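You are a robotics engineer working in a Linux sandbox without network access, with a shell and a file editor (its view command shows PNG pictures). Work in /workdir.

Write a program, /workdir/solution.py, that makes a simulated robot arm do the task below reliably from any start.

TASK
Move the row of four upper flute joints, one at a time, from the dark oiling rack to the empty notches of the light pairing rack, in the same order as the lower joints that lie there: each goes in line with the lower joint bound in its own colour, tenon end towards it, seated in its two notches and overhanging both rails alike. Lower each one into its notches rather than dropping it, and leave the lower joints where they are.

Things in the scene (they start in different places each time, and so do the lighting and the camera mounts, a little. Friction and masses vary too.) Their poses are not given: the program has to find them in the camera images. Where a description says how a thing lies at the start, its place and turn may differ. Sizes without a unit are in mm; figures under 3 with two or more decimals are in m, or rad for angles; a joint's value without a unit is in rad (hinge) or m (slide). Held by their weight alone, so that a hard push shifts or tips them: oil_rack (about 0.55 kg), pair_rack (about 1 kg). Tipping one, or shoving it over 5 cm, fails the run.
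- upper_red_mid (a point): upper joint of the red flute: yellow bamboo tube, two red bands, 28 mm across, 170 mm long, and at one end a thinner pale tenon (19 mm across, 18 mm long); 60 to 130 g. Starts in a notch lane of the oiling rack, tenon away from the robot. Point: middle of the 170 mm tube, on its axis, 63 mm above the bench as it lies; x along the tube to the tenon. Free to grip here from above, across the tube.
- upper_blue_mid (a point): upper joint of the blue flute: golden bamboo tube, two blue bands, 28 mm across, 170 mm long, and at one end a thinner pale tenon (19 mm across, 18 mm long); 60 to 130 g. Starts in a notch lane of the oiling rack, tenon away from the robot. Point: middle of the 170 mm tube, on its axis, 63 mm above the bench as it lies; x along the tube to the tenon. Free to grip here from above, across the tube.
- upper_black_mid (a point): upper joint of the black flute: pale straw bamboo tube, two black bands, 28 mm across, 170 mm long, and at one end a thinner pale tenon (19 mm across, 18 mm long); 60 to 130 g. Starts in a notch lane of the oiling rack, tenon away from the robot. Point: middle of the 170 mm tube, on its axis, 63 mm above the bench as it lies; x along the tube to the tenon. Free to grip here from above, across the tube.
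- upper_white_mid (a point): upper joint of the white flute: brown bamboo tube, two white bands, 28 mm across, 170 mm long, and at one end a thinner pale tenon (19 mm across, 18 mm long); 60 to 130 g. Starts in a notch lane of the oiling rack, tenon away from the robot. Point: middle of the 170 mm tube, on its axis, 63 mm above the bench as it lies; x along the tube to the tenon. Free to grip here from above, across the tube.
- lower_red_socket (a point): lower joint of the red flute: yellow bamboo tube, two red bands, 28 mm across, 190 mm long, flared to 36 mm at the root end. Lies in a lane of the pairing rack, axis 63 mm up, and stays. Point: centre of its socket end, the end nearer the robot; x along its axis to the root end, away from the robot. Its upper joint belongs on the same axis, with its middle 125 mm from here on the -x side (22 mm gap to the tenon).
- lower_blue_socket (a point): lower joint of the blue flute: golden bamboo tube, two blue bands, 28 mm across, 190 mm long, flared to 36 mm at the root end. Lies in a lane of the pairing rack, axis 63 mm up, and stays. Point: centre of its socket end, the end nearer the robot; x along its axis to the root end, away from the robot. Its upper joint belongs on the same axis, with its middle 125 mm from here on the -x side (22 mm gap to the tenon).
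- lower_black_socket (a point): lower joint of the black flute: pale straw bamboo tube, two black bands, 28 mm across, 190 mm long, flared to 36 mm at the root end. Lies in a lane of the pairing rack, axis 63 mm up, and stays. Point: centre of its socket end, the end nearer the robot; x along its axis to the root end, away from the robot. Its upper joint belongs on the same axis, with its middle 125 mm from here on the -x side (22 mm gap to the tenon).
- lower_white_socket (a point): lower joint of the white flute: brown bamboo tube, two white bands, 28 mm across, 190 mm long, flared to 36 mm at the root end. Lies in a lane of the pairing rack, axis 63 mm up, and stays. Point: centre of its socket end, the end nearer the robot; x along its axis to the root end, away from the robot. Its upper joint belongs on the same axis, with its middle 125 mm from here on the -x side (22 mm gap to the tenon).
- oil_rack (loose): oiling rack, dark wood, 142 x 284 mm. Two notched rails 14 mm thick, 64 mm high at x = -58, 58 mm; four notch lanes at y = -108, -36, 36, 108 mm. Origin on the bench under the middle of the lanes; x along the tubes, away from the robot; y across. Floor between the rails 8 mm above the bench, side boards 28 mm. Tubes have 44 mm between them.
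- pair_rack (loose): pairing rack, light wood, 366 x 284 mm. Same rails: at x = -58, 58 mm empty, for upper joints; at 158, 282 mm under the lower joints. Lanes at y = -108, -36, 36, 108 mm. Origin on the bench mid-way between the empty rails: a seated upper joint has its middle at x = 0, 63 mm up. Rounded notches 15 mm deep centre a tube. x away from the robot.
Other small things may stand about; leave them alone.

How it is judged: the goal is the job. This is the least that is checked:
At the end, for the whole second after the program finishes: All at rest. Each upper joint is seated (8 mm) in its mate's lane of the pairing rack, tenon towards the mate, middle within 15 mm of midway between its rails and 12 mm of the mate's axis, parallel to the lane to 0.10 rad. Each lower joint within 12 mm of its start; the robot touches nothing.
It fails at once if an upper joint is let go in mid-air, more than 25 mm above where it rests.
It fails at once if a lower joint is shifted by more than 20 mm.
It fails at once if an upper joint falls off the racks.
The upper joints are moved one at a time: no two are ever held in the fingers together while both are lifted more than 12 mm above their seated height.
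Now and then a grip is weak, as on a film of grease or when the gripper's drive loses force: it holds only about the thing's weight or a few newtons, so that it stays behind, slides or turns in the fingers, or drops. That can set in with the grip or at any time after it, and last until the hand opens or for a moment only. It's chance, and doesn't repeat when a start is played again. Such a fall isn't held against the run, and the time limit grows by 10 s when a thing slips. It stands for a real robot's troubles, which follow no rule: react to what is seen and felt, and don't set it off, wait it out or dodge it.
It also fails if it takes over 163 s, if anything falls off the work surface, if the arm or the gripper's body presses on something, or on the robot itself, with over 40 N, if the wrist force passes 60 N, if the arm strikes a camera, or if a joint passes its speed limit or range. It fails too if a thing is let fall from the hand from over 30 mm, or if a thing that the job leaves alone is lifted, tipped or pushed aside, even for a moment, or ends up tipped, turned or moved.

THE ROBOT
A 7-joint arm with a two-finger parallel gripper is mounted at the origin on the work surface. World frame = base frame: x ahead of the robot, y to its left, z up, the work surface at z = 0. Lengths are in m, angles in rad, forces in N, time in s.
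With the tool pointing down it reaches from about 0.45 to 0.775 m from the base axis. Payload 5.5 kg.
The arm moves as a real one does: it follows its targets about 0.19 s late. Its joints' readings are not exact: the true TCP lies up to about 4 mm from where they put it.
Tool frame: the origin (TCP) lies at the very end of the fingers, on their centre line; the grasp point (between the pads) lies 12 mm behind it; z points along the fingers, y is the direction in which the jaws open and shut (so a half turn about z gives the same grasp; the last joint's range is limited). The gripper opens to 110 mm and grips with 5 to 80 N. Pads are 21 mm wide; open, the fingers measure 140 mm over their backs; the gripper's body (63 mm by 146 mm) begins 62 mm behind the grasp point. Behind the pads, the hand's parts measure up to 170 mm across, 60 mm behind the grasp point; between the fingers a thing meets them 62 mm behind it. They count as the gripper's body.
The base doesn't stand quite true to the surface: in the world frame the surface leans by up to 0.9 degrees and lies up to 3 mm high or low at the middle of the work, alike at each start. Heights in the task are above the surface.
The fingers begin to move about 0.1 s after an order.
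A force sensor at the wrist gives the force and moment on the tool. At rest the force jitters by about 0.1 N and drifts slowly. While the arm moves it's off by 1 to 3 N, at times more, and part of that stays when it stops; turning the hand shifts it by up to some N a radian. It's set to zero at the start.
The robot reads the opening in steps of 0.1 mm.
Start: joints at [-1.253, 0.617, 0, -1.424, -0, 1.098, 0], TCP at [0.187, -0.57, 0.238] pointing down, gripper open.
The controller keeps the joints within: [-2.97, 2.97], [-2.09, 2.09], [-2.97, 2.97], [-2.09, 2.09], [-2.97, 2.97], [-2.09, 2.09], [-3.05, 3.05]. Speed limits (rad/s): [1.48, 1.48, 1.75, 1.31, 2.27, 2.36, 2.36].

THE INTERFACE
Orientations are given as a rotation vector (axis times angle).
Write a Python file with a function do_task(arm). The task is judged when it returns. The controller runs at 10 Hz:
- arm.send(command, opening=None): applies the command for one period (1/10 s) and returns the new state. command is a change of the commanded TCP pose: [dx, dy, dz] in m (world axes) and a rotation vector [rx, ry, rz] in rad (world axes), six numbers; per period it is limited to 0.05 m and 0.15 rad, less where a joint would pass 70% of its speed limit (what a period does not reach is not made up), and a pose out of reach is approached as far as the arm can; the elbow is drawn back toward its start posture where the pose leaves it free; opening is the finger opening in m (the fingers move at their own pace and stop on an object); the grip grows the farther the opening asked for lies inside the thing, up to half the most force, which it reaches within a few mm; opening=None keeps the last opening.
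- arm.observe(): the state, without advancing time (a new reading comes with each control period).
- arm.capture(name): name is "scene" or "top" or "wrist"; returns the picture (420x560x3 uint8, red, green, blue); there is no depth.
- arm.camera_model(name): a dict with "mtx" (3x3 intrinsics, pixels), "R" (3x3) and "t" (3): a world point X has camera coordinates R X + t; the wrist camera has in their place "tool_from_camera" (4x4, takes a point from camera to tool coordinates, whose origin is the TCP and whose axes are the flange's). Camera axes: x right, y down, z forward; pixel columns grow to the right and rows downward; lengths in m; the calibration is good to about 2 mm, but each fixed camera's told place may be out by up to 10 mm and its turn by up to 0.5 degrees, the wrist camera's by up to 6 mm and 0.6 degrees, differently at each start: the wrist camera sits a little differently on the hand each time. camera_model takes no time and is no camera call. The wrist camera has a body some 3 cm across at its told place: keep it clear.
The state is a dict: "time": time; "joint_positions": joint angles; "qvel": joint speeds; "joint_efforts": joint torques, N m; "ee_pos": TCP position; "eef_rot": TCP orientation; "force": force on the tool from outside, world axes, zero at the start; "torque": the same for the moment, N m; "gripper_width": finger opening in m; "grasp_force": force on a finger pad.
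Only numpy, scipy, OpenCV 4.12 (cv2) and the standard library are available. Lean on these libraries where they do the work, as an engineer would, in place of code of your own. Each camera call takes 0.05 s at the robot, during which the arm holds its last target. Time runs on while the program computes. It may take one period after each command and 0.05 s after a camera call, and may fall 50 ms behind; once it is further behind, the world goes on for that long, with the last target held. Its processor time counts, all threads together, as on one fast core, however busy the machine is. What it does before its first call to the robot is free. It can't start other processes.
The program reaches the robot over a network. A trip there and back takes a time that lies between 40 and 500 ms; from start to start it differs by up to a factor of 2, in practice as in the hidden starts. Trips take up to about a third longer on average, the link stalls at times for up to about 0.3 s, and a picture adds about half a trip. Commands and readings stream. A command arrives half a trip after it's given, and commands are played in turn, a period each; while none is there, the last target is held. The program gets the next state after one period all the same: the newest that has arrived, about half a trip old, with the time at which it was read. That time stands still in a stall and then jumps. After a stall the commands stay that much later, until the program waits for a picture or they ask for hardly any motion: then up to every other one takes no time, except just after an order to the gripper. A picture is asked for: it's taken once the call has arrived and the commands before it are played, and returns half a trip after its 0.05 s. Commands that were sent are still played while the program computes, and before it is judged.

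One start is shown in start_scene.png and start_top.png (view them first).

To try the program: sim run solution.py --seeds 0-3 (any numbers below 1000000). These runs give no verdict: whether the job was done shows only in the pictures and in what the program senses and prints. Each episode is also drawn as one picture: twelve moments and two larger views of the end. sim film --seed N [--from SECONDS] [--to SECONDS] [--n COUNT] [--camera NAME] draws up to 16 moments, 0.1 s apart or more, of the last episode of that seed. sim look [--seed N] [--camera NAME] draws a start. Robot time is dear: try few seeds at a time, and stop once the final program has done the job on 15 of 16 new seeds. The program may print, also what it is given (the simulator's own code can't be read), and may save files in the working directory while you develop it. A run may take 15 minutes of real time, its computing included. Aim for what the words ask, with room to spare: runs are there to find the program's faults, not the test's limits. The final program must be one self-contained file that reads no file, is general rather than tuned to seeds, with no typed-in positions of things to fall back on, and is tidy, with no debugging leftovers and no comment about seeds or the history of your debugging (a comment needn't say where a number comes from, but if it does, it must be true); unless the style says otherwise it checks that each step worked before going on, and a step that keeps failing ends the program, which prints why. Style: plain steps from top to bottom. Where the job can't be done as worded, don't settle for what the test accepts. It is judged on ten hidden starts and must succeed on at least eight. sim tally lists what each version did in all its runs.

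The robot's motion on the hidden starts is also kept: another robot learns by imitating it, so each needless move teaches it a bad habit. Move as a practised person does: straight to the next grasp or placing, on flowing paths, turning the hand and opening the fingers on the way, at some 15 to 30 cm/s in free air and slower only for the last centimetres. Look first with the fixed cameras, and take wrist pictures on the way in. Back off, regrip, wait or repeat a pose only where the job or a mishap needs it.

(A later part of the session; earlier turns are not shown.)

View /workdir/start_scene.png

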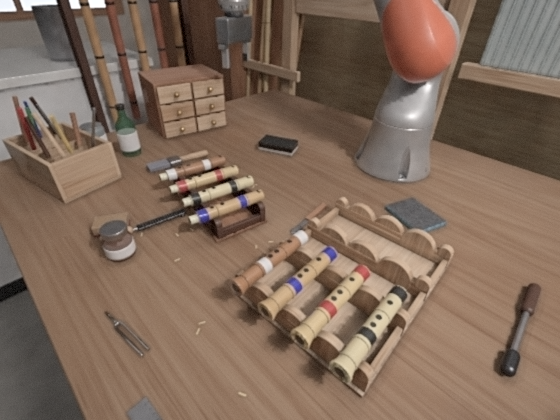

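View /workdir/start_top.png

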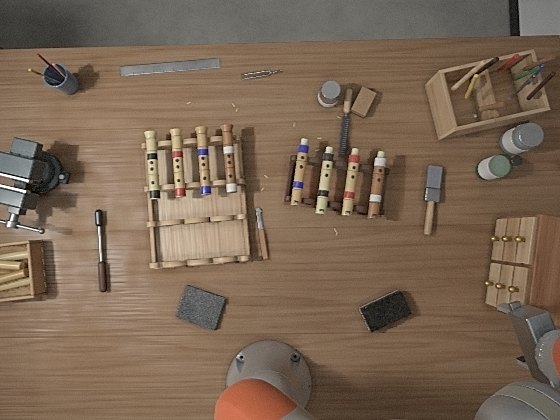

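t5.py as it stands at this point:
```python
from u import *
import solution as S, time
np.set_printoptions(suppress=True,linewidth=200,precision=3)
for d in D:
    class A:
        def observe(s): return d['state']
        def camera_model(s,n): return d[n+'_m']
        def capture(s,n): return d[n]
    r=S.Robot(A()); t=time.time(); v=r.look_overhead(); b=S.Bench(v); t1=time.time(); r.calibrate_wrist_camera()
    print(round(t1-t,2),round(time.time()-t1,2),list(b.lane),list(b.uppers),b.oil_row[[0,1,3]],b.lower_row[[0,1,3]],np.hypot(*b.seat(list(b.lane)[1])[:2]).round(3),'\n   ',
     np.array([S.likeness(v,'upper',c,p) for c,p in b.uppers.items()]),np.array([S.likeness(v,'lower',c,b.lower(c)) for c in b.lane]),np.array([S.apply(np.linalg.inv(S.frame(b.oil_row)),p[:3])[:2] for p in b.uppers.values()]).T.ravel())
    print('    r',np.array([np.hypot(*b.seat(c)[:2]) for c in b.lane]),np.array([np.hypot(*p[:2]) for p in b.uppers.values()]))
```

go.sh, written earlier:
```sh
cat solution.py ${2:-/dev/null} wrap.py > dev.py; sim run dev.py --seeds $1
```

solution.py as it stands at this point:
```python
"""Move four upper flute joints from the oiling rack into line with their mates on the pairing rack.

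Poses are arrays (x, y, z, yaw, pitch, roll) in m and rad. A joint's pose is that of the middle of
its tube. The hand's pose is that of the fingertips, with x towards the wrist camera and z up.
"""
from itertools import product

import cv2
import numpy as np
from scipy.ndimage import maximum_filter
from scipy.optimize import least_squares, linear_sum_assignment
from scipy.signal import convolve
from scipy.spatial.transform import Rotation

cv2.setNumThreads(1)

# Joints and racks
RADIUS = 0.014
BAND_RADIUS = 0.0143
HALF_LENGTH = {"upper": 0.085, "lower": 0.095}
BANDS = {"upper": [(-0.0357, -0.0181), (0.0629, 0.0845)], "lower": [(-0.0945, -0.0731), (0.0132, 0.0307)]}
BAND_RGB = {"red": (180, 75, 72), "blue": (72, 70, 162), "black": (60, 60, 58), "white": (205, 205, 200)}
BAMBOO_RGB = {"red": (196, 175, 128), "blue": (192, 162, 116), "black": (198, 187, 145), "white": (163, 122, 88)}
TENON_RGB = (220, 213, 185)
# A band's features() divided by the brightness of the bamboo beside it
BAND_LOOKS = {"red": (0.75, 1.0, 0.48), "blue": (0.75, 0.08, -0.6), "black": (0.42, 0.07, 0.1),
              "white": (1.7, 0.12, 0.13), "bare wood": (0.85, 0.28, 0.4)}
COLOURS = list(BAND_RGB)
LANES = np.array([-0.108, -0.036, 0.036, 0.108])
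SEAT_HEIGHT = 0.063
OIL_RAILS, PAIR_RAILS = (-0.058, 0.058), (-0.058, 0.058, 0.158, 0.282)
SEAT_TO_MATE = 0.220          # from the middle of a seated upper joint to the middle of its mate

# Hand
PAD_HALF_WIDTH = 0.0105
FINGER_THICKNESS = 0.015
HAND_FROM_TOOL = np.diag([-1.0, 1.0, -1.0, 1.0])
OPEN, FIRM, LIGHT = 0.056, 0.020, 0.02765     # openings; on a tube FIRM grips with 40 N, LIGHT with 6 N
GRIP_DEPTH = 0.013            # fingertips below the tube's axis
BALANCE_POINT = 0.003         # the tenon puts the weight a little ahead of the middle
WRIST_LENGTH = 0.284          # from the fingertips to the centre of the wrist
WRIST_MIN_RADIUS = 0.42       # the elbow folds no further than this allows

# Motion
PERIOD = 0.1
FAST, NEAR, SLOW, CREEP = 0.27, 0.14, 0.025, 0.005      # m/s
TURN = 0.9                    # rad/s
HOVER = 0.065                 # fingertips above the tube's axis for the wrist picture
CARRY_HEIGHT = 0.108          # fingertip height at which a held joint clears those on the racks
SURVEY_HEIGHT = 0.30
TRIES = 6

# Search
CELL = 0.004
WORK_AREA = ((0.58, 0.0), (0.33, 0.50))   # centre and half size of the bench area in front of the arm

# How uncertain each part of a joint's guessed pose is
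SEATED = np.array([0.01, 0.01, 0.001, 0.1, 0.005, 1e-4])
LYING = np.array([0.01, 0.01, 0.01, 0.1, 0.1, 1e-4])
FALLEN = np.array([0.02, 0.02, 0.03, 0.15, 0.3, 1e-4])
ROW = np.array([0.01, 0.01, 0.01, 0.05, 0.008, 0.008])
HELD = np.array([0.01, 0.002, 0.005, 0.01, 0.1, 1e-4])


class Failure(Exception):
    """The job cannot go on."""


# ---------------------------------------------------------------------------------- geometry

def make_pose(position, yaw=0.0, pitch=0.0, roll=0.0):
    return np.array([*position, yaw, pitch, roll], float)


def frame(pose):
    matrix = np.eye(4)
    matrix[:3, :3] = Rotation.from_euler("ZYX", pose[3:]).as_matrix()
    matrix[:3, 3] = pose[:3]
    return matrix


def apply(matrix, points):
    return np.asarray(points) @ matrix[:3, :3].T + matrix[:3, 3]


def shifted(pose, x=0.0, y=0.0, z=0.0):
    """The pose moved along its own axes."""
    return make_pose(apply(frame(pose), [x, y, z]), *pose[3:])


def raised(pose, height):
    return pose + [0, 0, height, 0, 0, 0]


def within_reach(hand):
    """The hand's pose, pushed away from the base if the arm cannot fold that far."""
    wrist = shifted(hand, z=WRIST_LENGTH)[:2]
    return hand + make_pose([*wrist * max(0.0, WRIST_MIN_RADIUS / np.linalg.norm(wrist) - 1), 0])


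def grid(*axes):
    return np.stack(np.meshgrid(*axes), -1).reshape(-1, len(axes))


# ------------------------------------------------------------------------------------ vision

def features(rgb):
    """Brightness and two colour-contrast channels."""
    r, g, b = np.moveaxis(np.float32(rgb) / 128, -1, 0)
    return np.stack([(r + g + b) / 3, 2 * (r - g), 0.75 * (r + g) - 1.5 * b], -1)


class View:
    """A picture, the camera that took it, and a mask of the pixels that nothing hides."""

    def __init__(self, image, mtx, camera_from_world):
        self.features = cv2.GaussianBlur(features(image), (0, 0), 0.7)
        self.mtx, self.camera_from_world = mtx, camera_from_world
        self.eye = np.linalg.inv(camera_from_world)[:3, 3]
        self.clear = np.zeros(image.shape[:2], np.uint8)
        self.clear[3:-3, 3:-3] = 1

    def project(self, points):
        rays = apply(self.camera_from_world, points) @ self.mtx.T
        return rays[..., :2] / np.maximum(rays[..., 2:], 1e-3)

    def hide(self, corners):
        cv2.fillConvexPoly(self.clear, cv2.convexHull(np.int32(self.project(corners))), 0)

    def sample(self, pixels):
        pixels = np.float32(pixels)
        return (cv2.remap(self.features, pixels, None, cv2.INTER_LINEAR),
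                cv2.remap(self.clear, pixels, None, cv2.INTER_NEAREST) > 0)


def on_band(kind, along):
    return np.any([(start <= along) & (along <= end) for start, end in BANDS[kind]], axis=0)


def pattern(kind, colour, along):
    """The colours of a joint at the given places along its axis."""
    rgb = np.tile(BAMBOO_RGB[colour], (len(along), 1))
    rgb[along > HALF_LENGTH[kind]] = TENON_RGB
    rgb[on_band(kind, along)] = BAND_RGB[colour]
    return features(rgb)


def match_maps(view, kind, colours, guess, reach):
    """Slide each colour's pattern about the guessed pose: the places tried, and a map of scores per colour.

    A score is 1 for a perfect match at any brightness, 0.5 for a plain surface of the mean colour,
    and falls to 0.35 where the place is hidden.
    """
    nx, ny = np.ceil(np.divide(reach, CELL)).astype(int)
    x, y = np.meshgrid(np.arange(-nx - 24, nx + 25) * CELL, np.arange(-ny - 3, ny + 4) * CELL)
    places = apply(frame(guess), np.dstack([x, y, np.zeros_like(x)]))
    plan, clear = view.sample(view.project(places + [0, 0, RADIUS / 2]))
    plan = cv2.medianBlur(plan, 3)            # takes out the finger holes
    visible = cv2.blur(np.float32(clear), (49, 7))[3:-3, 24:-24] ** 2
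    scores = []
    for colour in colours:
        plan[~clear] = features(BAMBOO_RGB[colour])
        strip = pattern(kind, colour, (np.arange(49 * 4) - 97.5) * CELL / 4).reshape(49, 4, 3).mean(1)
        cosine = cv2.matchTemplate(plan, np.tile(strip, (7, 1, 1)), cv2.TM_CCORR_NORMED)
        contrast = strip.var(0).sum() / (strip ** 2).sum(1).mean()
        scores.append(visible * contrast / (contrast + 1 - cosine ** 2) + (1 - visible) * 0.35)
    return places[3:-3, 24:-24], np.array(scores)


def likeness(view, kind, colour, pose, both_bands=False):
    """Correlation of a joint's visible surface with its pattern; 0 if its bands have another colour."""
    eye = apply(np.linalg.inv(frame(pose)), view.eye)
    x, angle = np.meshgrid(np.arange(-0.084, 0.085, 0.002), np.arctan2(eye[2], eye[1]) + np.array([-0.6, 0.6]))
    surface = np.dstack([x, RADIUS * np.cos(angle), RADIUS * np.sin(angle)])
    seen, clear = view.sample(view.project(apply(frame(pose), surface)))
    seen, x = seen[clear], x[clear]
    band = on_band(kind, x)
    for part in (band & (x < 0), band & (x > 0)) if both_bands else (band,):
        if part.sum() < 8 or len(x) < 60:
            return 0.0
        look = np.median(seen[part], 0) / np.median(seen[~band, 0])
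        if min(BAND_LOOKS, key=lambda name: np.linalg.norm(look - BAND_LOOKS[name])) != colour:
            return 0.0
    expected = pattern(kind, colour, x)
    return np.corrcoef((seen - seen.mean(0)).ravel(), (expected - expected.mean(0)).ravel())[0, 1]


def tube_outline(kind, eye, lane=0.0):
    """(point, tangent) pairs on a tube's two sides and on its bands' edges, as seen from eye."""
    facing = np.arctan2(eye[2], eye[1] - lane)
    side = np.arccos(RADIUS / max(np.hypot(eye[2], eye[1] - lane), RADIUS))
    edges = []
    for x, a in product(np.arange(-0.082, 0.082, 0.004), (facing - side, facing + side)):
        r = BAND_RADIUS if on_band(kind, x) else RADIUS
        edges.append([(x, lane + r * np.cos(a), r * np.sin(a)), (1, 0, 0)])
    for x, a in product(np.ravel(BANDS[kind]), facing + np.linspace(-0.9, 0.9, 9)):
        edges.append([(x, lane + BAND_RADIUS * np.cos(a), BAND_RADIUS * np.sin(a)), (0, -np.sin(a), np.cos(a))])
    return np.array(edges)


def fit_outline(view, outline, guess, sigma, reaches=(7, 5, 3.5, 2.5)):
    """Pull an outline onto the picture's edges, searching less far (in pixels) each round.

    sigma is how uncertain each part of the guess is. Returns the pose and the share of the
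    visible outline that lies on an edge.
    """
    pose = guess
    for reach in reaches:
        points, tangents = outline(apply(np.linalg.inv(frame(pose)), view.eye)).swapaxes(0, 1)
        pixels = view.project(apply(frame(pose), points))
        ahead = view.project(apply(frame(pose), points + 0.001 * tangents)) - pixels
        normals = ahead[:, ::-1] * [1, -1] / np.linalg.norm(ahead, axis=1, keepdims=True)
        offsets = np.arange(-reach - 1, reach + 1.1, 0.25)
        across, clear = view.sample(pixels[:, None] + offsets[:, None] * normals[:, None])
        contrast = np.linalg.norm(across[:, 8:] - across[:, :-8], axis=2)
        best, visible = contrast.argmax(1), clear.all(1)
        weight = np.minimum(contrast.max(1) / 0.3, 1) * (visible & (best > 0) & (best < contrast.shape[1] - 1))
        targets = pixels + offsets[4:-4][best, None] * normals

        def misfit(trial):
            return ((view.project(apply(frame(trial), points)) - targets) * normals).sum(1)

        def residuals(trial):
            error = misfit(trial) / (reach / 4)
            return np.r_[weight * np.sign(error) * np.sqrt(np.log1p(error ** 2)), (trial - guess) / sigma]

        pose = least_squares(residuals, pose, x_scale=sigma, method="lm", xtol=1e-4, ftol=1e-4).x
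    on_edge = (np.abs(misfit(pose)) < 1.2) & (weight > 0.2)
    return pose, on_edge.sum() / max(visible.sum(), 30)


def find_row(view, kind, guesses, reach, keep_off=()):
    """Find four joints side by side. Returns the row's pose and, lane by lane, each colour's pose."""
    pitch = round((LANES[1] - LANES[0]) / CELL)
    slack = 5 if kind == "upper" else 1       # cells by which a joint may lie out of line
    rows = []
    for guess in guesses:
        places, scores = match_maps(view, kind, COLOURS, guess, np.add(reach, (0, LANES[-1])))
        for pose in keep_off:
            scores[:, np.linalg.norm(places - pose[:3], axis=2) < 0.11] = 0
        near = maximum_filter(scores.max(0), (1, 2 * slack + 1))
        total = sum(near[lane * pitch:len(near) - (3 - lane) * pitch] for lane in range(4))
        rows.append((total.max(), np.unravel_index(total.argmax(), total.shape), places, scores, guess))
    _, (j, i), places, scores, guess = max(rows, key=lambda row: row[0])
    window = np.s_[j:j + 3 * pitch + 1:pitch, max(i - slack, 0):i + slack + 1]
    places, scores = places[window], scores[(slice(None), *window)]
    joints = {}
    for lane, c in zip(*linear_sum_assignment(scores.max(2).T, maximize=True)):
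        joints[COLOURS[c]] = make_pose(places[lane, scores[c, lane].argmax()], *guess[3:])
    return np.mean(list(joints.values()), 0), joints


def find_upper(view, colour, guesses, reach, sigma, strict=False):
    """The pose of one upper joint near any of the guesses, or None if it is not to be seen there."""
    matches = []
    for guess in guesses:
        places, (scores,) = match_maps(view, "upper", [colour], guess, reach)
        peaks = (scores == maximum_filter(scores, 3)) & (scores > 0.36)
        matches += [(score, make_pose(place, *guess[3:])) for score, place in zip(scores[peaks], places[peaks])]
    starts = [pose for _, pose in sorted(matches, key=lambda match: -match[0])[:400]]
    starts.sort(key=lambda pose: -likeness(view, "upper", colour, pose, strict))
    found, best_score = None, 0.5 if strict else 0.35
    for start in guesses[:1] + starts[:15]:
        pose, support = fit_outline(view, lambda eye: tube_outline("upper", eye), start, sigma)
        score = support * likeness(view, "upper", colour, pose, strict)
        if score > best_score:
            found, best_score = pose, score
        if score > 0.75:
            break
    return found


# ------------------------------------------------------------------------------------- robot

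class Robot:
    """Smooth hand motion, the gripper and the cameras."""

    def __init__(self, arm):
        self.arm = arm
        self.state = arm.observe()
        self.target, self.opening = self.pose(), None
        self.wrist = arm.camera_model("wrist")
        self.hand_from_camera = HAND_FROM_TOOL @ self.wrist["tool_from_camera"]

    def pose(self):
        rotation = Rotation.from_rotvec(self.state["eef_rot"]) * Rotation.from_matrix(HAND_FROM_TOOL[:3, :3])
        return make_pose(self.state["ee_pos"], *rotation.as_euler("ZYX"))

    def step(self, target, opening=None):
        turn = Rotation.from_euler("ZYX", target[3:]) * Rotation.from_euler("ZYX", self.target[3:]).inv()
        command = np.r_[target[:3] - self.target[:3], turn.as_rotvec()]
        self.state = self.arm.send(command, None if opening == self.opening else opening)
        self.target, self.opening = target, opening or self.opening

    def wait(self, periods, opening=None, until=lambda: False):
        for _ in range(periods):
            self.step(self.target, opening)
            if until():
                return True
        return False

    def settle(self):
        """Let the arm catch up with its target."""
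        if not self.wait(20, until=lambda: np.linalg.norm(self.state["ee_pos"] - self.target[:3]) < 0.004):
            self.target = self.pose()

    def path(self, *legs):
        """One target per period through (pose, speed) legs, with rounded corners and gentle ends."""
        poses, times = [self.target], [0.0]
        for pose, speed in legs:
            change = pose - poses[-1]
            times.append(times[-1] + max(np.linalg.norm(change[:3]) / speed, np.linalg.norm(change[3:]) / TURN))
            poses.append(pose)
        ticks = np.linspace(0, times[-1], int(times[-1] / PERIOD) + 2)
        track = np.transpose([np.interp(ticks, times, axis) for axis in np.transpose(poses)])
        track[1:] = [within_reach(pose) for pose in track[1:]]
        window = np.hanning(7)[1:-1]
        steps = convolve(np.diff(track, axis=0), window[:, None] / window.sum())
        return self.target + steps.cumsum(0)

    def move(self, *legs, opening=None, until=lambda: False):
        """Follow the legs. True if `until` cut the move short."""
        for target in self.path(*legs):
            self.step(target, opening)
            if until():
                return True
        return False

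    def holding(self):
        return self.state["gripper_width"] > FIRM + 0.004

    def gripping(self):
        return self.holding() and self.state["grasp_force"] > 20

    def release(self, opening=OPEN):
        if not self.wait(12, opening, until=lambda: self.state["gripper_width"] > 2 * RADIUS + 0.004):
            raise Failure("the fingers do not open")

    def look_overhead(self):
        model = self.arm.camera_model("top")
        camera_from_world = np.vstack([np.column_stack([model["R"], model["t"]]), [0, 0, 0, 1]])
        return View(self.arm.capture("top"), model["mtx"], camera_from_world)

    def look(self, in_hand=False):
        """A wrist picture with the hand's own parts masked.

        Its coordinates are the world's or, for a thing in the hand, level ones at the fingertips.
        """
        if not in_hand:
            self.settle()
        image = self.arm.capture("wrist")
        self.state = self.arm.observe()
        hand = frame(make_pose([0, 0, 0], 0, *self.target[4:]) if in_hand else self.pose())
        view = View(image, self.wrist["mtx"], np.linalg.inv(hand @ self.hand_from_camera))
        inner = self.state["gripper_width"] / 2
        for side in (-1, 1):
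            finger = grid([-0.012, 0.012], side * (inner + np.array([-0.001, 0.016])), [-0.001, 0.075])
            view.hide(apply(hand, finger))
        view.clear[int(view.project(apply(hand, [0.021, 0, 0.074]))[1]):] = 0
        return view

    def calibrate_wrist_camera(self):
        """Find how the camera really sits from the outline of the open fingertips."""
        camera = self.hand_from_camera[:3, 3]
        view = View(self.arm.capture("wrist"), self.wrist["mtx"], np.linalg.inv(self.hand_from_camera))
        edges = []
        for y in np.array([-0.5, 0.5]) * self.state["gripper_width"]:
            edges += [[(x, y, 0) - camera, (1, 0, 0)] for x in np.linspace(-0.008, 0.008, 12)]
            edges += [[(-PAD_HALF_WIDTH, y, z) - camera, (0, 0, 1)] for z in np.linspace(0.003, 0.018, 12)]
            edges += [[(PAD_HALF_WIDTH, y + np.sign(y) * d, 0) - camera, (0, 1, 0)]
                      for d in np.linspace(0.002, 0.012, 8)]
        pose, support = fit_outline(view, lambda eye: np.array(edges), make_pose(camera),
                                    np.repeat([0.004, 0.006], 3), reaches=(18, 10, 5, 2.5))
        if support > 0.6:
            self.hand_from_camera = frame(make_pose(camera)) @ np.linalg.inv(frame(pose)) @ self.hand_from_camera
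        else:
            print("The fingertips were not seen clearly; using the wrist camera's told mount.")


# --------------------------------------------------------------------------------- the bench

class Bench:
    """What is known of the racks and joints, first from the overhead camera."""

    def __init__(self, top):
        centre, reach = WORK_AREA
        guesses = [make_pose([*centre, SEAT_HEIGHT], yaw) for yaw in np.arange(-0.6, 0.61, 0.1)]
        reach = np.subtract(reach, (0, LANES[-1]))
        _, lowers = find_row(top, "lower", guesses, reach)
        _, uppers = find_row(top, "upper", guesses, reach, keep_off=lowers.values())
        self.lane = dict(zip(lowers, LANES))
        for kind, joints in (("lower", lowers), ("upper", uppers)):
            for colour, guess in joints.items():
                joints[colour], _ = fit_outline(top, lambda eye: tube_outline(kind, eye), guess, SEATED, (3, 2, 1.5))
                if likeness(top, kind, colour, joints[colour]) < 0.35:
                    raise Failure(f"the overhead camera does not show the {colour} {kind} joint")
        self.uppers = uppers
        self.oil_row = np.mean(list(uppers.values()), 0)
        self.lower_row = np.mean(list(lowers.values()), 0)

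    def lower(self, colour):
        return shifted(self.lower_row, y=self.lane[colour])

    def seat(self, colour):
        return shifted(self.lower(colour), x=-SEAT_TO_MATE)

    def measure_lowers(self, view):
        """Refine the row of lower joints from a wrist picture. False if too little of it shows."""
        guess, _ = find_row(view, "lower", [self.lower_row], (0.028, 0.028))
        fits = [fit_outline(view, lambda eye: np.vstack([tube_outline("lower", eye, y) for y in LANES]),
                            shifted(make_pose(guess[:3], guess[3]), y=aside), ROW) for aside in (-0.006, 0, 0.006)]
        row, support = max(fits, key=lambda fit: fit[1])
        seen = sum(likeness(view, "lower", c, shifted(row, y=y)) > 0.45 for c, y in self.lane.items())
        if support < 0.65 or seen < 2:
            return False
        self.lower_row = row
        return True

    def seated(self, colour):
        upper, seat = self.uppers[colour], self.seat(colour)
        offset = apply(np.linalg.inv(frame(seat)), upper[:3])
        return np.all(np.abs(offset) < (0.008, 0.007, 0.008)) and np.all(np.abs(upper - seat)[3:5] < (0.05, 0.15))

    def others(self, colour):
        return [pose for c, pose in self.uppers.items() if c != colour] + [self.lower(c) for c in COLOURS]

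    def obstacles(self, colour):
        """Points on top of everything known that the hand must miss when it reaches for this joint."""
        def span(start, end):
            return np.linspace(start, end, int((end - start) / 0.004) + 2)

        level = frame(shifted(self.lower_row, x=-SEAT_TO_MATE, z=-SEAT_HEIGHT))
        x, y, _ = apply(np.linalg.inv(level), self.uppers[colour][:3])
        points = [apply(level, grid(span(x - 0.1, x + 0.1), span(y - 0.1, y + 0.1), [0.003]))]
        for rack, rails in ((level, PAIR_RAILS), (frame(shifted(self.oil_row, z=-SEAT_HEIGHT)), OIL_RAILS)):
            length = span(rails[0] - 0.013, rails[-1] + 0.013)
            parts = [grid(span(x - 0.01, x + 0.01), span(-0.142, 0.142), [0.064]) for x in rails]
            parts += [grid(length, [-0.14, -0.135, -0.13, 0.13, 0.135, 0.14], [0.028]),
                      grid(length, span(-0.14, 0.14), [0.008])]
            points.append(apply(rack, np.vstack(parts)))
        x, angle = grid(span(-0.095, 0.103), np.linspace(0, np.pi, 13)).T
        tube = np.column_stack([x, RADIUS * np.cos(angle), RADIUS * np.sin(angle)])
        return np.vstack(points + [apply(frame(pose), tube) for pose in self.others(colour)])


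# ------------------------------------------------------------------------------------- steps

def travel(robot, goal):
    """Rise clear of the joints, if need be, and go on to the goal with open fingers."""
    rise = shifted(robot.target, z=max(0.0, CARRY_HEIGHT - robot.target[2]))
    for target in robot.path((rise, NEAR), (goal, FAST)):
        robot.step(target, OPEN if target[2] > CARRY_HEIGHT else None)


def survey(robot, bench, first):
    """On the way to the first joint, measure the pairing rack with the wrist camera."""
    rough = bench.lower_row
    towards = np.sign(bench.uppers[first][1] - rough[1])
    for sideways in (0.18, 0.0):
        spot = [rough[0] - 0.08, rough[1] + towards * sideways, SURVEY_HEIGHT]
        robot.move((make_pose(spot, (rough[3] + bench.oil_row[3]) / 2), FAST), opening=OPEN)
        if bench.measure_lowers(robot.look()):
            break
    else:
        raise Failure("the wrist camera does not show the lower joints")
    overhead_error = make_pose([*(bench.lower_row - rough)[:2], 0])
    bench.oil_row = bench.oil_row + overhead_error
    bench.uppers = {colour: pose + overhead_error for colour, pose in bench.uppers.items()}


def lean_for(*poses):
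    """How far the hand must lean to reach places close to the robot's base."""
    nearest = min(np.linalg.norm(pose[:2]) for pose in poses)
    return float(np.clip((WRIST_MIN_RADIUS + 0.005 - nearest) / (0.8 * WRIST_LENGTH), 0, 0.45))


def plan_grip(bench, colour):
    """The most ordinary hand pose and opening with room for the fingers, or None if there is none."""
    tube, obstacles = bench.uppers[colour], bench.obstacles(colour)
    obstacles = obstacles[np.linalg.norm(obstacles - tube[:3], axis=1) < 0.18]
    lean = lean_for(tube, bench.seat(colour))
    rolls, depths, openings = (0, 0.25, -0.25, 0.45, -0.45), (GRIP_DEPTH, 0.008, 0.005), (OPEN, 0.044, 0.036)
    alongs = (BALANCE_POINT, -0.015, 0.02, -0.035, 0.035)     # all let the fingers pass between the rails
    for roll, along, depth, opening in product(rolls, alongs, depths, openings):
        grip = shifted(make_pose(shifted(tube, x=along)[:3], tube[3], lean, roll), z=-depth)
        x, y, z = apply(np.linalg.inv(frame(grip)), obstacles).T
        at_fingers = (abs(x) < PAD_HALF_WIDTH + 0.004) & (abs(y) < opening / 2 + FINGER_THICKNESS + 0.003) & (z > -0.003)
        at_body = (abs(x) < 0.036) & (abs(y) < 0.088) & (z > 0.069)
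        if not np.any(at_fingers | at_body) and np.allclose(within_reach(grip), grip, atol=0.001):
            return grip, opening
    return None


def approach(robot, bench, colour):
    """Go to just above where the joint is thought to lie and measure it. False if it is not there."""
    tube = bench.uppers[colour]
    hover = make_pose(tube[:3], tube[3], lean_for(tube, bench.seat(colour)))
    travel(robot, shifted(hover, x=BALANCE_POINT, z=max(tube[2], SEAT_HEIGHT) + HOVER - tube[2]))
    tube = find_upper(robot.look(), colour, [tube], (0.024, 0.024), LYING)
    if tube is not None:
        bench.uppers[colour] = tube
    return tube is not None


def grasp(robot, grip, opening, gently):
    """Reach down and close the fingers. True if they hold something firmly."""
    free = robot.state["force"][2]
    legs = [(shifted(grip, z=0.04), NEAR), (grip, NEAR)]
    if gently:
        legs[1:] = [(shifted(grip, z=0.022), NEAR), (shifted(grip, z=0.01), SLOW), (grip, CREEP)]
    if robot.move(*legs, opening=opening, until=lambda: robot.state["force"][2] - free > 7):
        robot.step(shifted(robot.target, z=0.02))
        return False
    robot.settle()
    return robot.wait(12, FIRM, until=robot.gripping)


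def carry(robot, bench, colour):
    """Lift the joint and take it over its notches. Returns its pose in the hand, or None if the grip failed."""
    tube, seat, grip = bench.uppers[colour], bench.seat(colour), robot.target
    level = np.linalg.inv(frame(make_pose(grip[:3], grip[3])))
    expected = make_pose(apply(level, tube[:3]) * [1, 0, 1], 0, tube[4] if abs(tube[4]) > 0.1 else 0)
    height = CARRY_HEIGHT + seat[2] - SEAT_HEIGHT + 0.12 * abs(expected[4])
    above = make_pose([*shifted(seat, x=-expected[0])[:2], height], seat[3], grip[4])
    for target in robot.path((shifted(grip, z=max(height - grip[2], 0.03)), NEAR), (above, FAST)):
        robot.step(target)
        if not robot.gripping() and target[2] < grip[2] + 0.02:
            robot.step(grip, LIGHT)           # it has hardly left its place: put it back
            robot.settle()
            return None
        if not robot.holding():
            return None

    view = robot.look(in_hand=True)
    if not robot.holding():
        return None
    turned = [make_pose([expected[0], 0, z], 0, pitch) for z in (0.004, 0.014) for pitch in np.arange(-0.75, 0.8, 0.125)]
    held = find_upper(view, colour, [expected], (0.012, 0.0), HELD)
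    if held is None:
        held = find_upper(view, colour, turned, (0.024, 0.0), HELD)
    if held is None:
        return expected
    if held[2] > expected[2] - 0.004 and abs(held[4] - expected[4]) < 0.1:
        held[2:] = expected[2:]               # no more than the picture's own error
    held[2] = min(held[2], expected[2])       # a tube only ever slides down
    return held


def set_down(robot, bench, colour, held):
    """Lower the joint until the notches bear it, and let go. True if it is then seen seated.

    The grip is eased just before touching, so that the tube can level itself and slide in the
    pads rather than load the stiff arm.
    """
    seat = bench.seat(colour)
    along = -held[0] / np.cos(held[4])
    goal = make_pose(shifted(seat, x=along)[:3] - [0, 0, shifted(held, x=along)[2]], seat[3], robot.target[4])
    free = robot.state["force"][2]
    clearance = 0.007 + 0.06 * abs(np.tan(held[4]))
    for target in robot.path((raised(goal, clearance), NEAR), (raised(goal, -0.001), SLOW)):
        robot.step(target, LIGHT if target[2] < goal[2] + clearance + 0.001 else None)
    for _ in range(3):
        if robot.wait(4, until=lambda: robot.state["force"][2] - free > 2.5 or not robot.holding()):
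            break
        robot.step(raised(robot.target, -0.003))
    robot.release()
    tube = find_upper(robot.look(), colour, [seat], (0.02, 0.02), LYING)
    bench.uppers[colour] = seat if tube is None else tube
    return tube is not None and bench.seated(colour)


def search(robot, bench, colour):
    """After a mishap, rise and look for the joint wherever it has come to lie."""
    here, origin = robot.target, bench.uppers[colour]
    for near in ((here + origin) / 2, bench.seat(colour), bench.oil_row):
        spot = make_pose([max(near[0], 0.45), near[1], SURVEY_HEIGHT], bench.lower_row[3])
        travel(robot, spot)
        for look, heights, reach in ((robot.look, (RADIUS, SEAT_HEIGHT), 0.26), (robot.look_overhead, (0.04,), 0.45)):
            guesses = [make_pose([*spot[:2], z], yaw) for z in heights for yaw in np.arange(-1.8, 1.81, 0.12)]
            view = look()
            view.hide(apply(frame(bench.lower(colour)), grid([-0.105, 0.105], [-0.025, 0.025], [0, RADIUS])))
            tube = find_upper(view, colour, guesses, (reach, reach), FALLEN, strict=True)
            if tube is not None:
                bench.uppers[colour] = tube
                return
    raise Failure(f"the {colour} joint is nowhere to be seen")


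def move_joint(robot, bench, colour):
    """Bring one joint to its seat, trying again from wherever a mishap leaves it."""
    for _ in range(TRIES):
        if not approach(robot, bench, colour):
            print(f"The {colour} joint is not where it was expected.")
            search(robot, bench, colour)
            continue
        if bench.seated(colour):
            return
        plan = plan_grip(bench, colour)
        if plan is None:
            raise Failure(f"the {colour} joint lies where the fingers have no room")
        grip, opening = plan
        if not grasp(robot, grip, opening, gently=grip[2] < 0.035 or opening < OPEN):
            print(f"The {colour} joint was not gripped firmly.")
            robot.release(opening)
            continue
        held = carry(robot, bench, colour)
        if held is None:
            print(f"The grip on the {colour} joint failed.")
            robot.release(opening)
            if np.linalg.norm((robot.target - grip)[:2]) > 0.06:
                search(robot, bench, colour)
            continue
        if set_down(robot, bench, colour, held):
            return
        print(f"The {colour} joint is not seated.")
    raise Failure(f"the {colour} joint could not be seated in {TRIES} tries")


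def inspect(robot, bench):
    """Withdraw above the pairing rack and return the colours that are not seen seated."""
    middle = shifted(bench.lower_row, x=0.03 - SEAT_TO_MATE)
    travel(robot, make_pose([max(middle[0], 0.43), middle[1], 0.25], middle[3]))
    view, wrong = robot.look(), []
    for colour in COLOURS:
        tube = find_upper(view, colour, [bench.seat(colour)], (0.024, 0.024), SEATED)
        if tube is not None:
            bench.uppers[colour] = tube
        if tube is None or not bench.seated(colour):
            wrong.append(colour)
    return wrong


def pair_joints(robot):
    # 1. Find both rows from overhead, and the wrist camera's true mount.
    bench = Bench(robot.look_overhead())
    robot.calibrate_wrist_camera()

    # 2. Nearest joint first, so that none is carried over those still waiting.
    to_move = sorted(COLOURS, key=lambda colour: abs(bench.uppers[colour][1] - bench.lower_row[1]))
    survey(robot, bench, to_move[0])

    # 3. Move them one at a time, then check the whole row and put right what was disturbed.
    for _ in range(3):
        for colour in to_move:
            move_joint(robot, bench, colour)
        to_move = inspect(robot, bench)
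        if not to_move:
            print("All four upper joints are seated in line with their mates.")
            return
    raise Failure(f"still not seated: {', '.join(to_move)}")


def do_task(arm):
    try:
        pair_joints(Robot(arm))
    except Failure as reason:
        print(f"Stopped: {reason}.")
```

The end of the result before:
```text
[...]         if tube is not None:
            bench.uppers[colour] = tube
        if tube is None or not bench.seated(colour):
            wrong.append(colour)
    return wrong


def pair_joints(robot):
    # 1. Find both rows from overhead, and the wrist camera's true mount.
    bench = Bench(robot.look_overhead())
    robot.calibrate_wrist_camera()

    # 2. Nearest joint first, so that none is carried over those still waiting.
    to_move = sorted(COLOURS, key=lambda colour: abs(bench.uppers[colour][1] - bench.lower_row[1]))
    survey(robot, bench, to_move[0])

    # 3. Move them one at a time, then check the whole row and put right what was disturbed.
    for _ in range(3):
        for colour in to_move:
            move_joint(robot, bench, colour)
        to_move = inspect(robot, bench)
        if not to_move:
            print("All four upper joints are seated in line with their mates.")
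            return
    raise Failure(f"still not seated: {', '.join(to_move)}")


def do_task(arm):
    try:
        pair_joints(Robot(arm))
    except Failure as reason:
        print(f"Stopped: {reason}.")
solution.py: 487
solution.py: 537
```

```bash
cd /workdir; python - <<'E'
s=open('solution.py').read()
def rep(a,b):
    global s
    assert s.count(a)==1,a
    s=s.replace(a,b)
rep('''CELL = 0.004
''','''CELL = 0.004                  # grid step for pattern matching
PATTERN_CELLS = (49, 7)       # a joint's pattern, along and across
''')
a=s.index("    nx, ny = np.ceil"); b=s.index("def likeness")
s=s[:a]+'''    length, width = PATTERN_CELLS
    nx, ny = np.ceil(np.divide(reach, CELL)).astype(int) + (length // 2, width // 2)
    inner = np.s_[width // 2:-(width // 2), length // 2:-(length // 2)]
    x, y = np.meshgrid(np.arange(-nx, nx + 1) * CELL, np.arange(-ny, ny + 1) * CELL)
    places = apply(frame(guess), np.dstack([x, y, np.zeros_like(x)]))
    plan, clear = view.sample(view.project(places + [0, 0, RADIUS / 2]))
    plan = cv2.medianBlur(plan, 3)            # takes out the finger holes
    visible = cv2.blur(np.float32(clear), PATTERN_CELLS)[inner] ** 2
    quarter_cells = (np.arange(4 * length) + 0.5 - 2 * length) * CELL / 4
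    scores = []
    for colour in colours:
        plan[~clear] = features(BAMBOO_RGB[colour])
        strip = pattern(kind, colour, quarter_cells).reshape(length, 4, 3).mean(1)
        cosine = cv2.matchTemplate(plan, np.tile(strip, (width, 1, 1)), cv2.TM_CCORR_NORMED)
        contrast = strip.var(0).sum() / (strip ** 2).sum(1).mean()
        scores.append(visible * contrast / (contrast + 1 - cosine ** 2) + (1 - visible) * 0.35)
    return places[inner], np.array(scores)


'''+s[b:]
rep("    pitch = round((LANES","    spacing = round((LANES")
rep("near[lane * pitch:len(near) - (3 - lane) * pitch]","near[lane * spacing:len(near) - (3 - lane) * spacing]")
rep("j + 3 * pitch + 1:pitch,","j + 3 * spacing + 1:spacing,")
rep('''or None if it is not to be seen there."""''','''or None if it is not to be seen there.

    A strict search, for when the joint could be anywhere, needs a better fit and both bands in sight.
    """''')
rep('''        at_fingers = (abs(x) < PAD_HALF_WIDTH + 0.004) & (abs(y) < opening / 2 + FINGER_THICKNESS + 0.003) & (z > -0.003)
''','''        finger_back = opening / 2 + FINGER_THICKNESS
        at_fingers = (abs(x) < PAD_HALF_WIDTH + 0.004) & (abs(y) < finger_back + 0.003) & (z > -0.003)
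''')
rep('''    turned = [make_pose([expected[0], 0, z], 0, pitch) for z in (0.004, 0.014) for pitch in np.arange(-0.75, 0.8, 0.125)]
    held = find_upper(view, colour, [expected], (0.012, 0.0), HELD)
    if held is None:
''','''    held = find_upper(view, colour, [expected], (0.012, 0.0), HELD)
    if held is None:
        turned = [make_pose([expected[0], 0, z], 0, pitch)
                  for z, pitch in product((0.004, 0.014), np.arange(-0.75, 0.8, 0.125))]
''')
rep('''    if held is None:
        return expected
''','''    if held is None:
        return expected                       # felt but not seen: it is checked again once set down
''')
rep('''    here, origin = robot.target, bench.uppers[colour]
    for near in ((here + origin) / 2, bench.seat(colour), bench.oil_row):''','''    midway = (robot.target + bench.uppers[colour]) / 2
    for near in (midway, bench.seat(colour), bench.oil_row):''')
open('solution.py','w').write(s)
E
python t5.py | grep -c "^0\|^1"; sim run solution.py --seeds 100-107
```

```text
12
seed 100: ran (49.53 s, 1.19 s of it while the program computed)
  peaks (forces smoothed over 0.04 s; joint_speed as a share of its limit): {'wrist_N': 14.48, 'joint_speed': 0.38}
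  printed:
    The grip on the black joint failed.
    All four upper joints are seated in line with their mates.
seed 101: ran (47.21 s, 1.19 s of it while the program computed)
  peaks (forces smoothed over 0.04 s; joint_speed as a share of its limit): {'wrist_N': 12.56, 'joint_speed': 0.46}
  printed:
    The grip on the white joint failed.
    All four upper joints are seated in line with their mates.
seed 102: ran (45.63 s, 1.27 s of it while the program computed)
  peaks (forces smoothed over 0.04 s; joint_speed as a share of its limit): {'wrist_N': 12.89, 'joint_speed': 0.47}
  printed:
    All four upper joints are seated in line with their mates.
seed 103: ran (45.87 s, 1.12 s of it while the program computed)
  peaks (forces smoothed over 0.04 s; joint_speed as a share of its limit): {'wrist_N': 10.73, 'joint_speed': 0.4}
  printed:
    All four upper joints are seated in line with their mates.
seed 104: ran (48.87 s, 1.19 s of it while the program computed)
  peaks (forces smoothed over 0.04 s; joint_speed as a share of its limit): {'wrist_N': 13.16, 'joint_speed': 0.38}
  printed:
    The grip on the black joint failed.
    All four upper joints are seated in line with their mates.
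seed 105: ran (48.31 s, 1.33 s of it while the program computed)
  peaks (forces smoothed over 0.04 s; joint_speed as a share of its limit): {'wrist_N': 14.64, 'joint_speed': 0.53}
  printed:
    All four upper joints are seated in line with their mates.
seed 106: ran (45.98 s, 1.18 s of it while the program computed)
  peaks (forces smoothed over 0.04 s; joint_speed as a share of its limit): {'wrist_N': 13.96, 'joint_speed': 0.43}
  printed:
    All four upper joints are seated in line with their mates.
seed 107: ran (46.15 s, 1.15 s of it while the program computed)
  peaks (forces smoothed over 0.04 s; joint_speed as a share of its limit): {'wrist_N': 14.21, 'joint_speed': 0.55}
  printed:
    All four upper joints are seated in line with their mates.
seed 100 drawn, picture: /workdir/pics/film_49_100.png
seed 101 drawn, picture: /workdir/pics/film_49_101.png
seed 102 drawn, picture: /workdir/pics/film_49_102.png
seed 103 drawn, picture: /workdir/pics/film_49_103.png
seed 104 drawn, picture: /workdir/pics/film_49_104.png
seed 105 drawn, picture: /workdir/pics/film_49_105.png
seed 106 drawn, picture: /workdir/pics/film_49_106.png
seed 107 drawn, picture: /workdir/pics/film_49_107.png
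8 run
```

```bash
cd /workdir; sim run solution.py --seeds 108-115 | grep -v drawn; python - <<'E'
import cv2,glob,numpy as np
ims=[]
for s in range(100,116):
    f=max(glob.glob(f'pics/film_*_{s}.png'),key=lambda p:int(p.split('_')[1])); im=cv2.imread(f)[675:1050,100:520].copy()
    cv2.putText(im,str(s),(5,365),0,.8,(0,255,255),2); ims.append(im)
cv2.imwrite('a.png',np.vstack([np.hstack(ims[i:i+4]) for i in range(0,16,4)]))
E
sim tally | tail -8
```

View /workdir/a.png

```text
seed 108: ran (46.27 s, 1.2 s of it while the program computed)
  peaks (forces smoothed over 0.04 s; joint_speed as a share of its limit): {'wrist_N': 14.36, 'joint_speed': 0.42}
  printed:
    All four upper joints are seated in line with their mates.
seed 109: ran (46.63 s, 1.23 s of it while the program computed)
  peaks (forces smoothed over 0.04 s; joint_speed as a share of its limit): {'wrist_N': 12.76, 'joint_speed': 0.49}
  printed:
    All four upper joints are seated in line with their mates.
seed 110: ran (48.78 s, 1.18 s of it while the program computed)
  peaks (forces smoothed over 0.04 s; joint_speed as a share of its limit): {'wrist_N': 10.23, 'joint_speed': 0.39}
  printed:
    All four upper joints are seated in line with their mates.
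seed 111: ran (43.42 s, 1.13 s of it while the program computed)
  peaks (forces smoothed over 0.04 s; joint_speed as a share of its limit): {'wrist_N': 12.45, 'joint_speed': 0.44}
  printed:
    All four upper joints are seated in line with their mates.
seed 112: ran (45.65 s, 1.14 s of it while the program computed)
  peaks (forces smoothed over 0.04 s; joint_speed as a share of its limit): {'wrist_N': 14.8, 'joint_speed': 0.45}
  printed:
    All four upper joints are seated in line with their mates.
seed 113: ran (44.99 s, 1.19 s of it while the program computed)
  peaks (forces smoothed over 0.04 s; joint_speed as a share of its limit): {'wrist_N': 14.43, 'joint_speed': 0.54}
  printed:
    The white joint is not seated.
    The red joint is not seated.
    All four upper joints are seated in line with their mates.
seed 114: ran (43.97 s, 1.34 s of it while the program computed)
  peaks (forces smoothed over 0.04 s; joint_speed as a share of its limit): {'wrist_N': 14.23, 'joint_speed': 0.49}
  printed:
    All four upper joints are seated in line with their mates.
seed 115: ran (45.92 s, 1.13 s of it while the program computed)
  peaks (forces smoothed over 0.04 s; joint_speed as a share of its limit): {'wrist_N': 13.55, 'joint_speed': 0.38}
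  printed:
    All four upper joints are seated in line with their mates.
8 run
version 8, dev.py: 6 runs, on seeds 5-10; peak wrist force 16 N, highest fall 0 mm, largest shift of a thing to be left alone 2 mm
version 9, dev.py: 2 runs, on seeds 11-12; peak wrist force 15 N, highest fall 35 mm, largest shift of a thing to be left alone 14 mm
version 10, dev.py: 4 runs, on seeds 13-16; peak wrist force 16 N, highest fall 75 mm, largest shift of a thing to be left alone 21 mm
version 11, dev.py: 2 runs, on seeds 14,17; peak wrist force 66 N, highest fall 0 mm, largest shift of a thing to be left alone 0 mm
version 12, dev.py: 2 runs, on seeds 14,17; peak wrist force 13 N, highest fall 0 mm, largest shift of a thing to be left alone 2 mm
version 13, dev.py: 1 runs, on seeds 17; peak wrist force 10 N, highest fall 0 mm, largest shift of a thing to be left alone 1 mm
version 14, dev.py: 2 runs, on seeds 18-19; peak wrist force 13 N, highest fall 10 mm, largest shift of a thing to be left alone 1 mm
version 15, solution.py as it stands: 16 runs, on seeds 100-115; peak wrist force 15 N, highest fall 0 mm, largest shift of a thing to be left alone 2 mm
```

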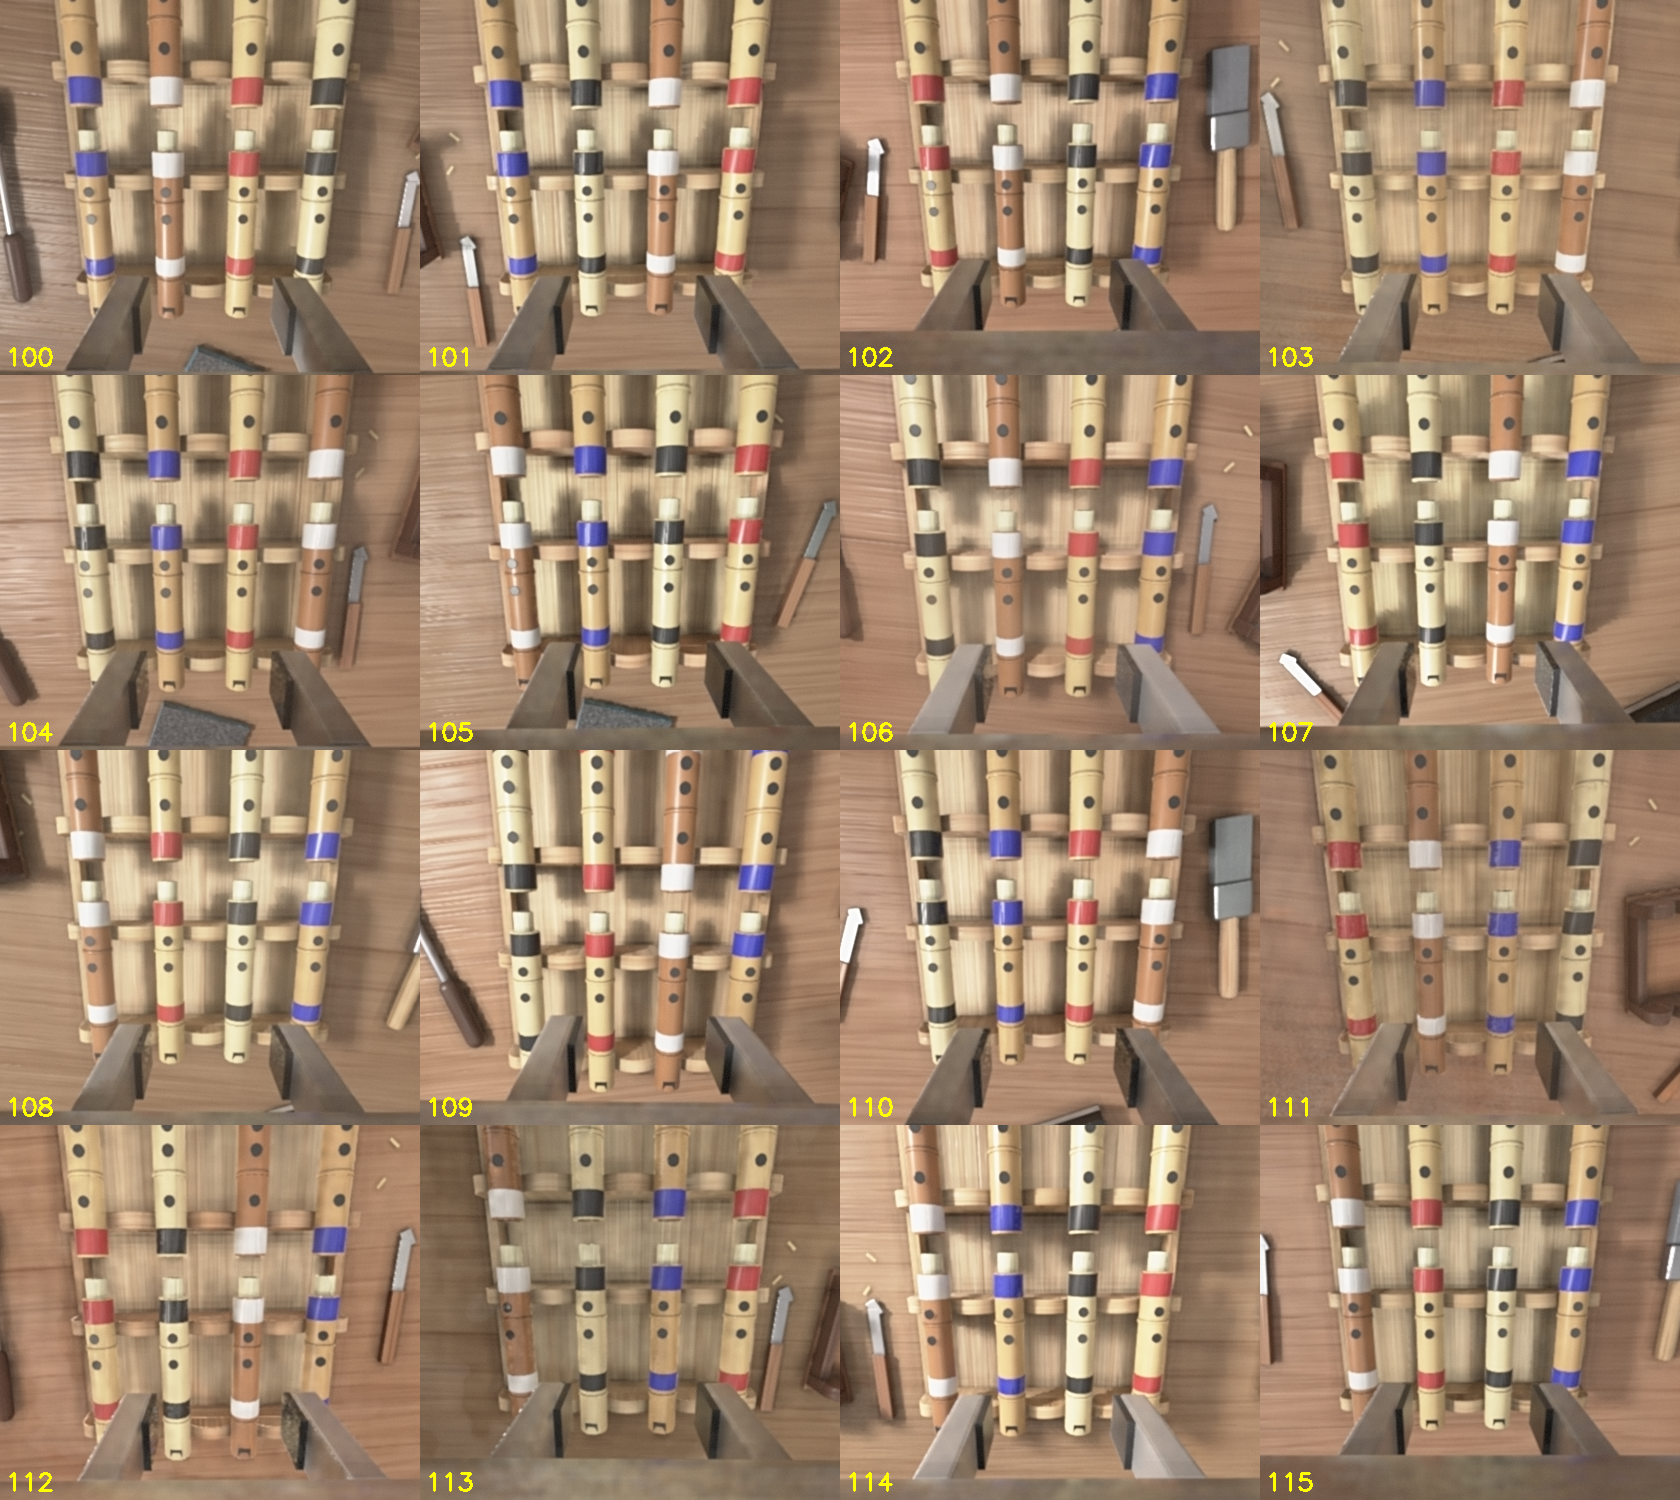

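```bash
cd /workdir; mkdir -p dev; mv t[0-9]*.py u.py vis.py ex.py grab.py wrap.py drop.py lean.py dev.py pv.py show.py go.sh a.png b.png tops.png scenes.png data logs dev/; sim film --seed 113 --from 9 --to 44 --n 16 --camera wrist | tee /tmp/o; cp $(grep -o '/workdir/pics/[^ ]*png' /tmp/o | tail -1) /tmp/f113.png; ls
```

View /tmp/f113.png

```text
picture: /workdir/pics/part_0_113.png
dev
pics
solution.py
start_scene.png
start_top.png
```

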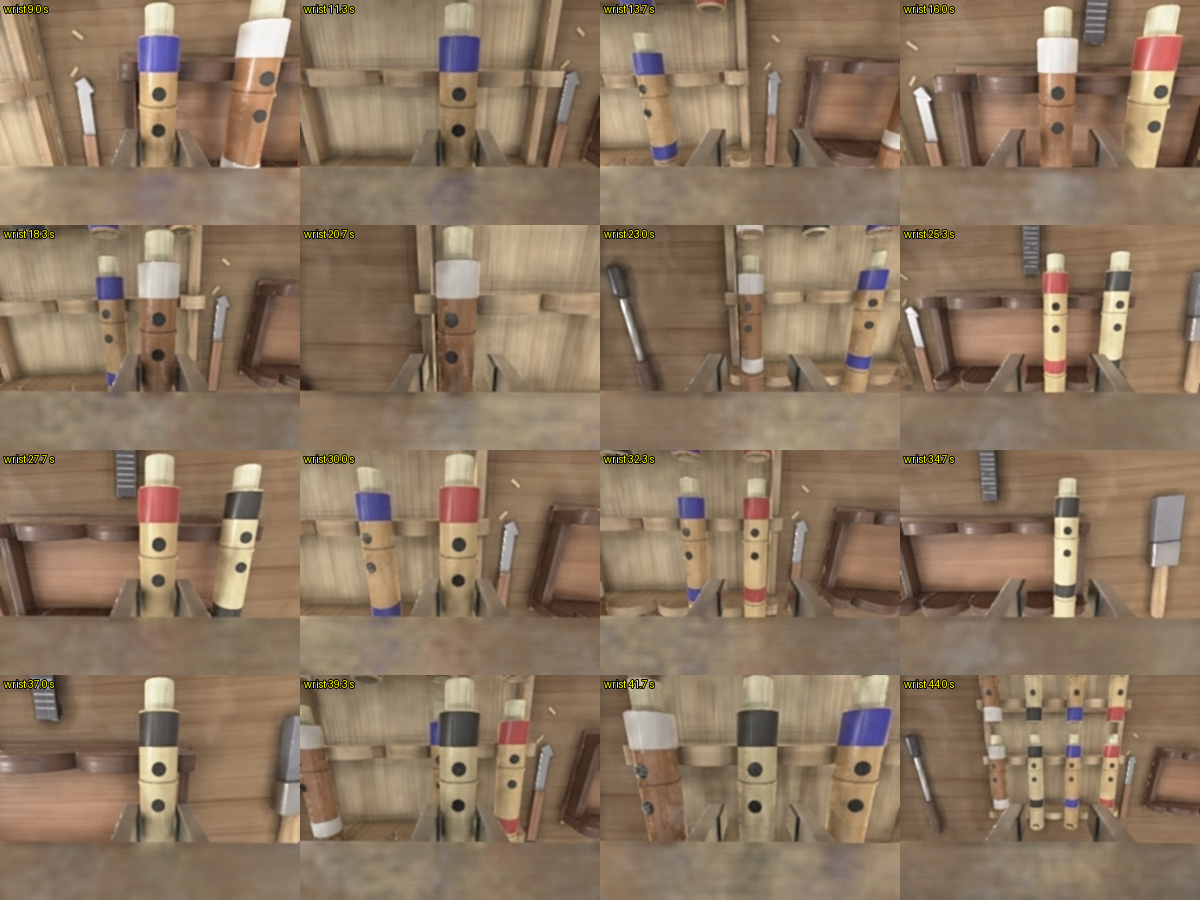

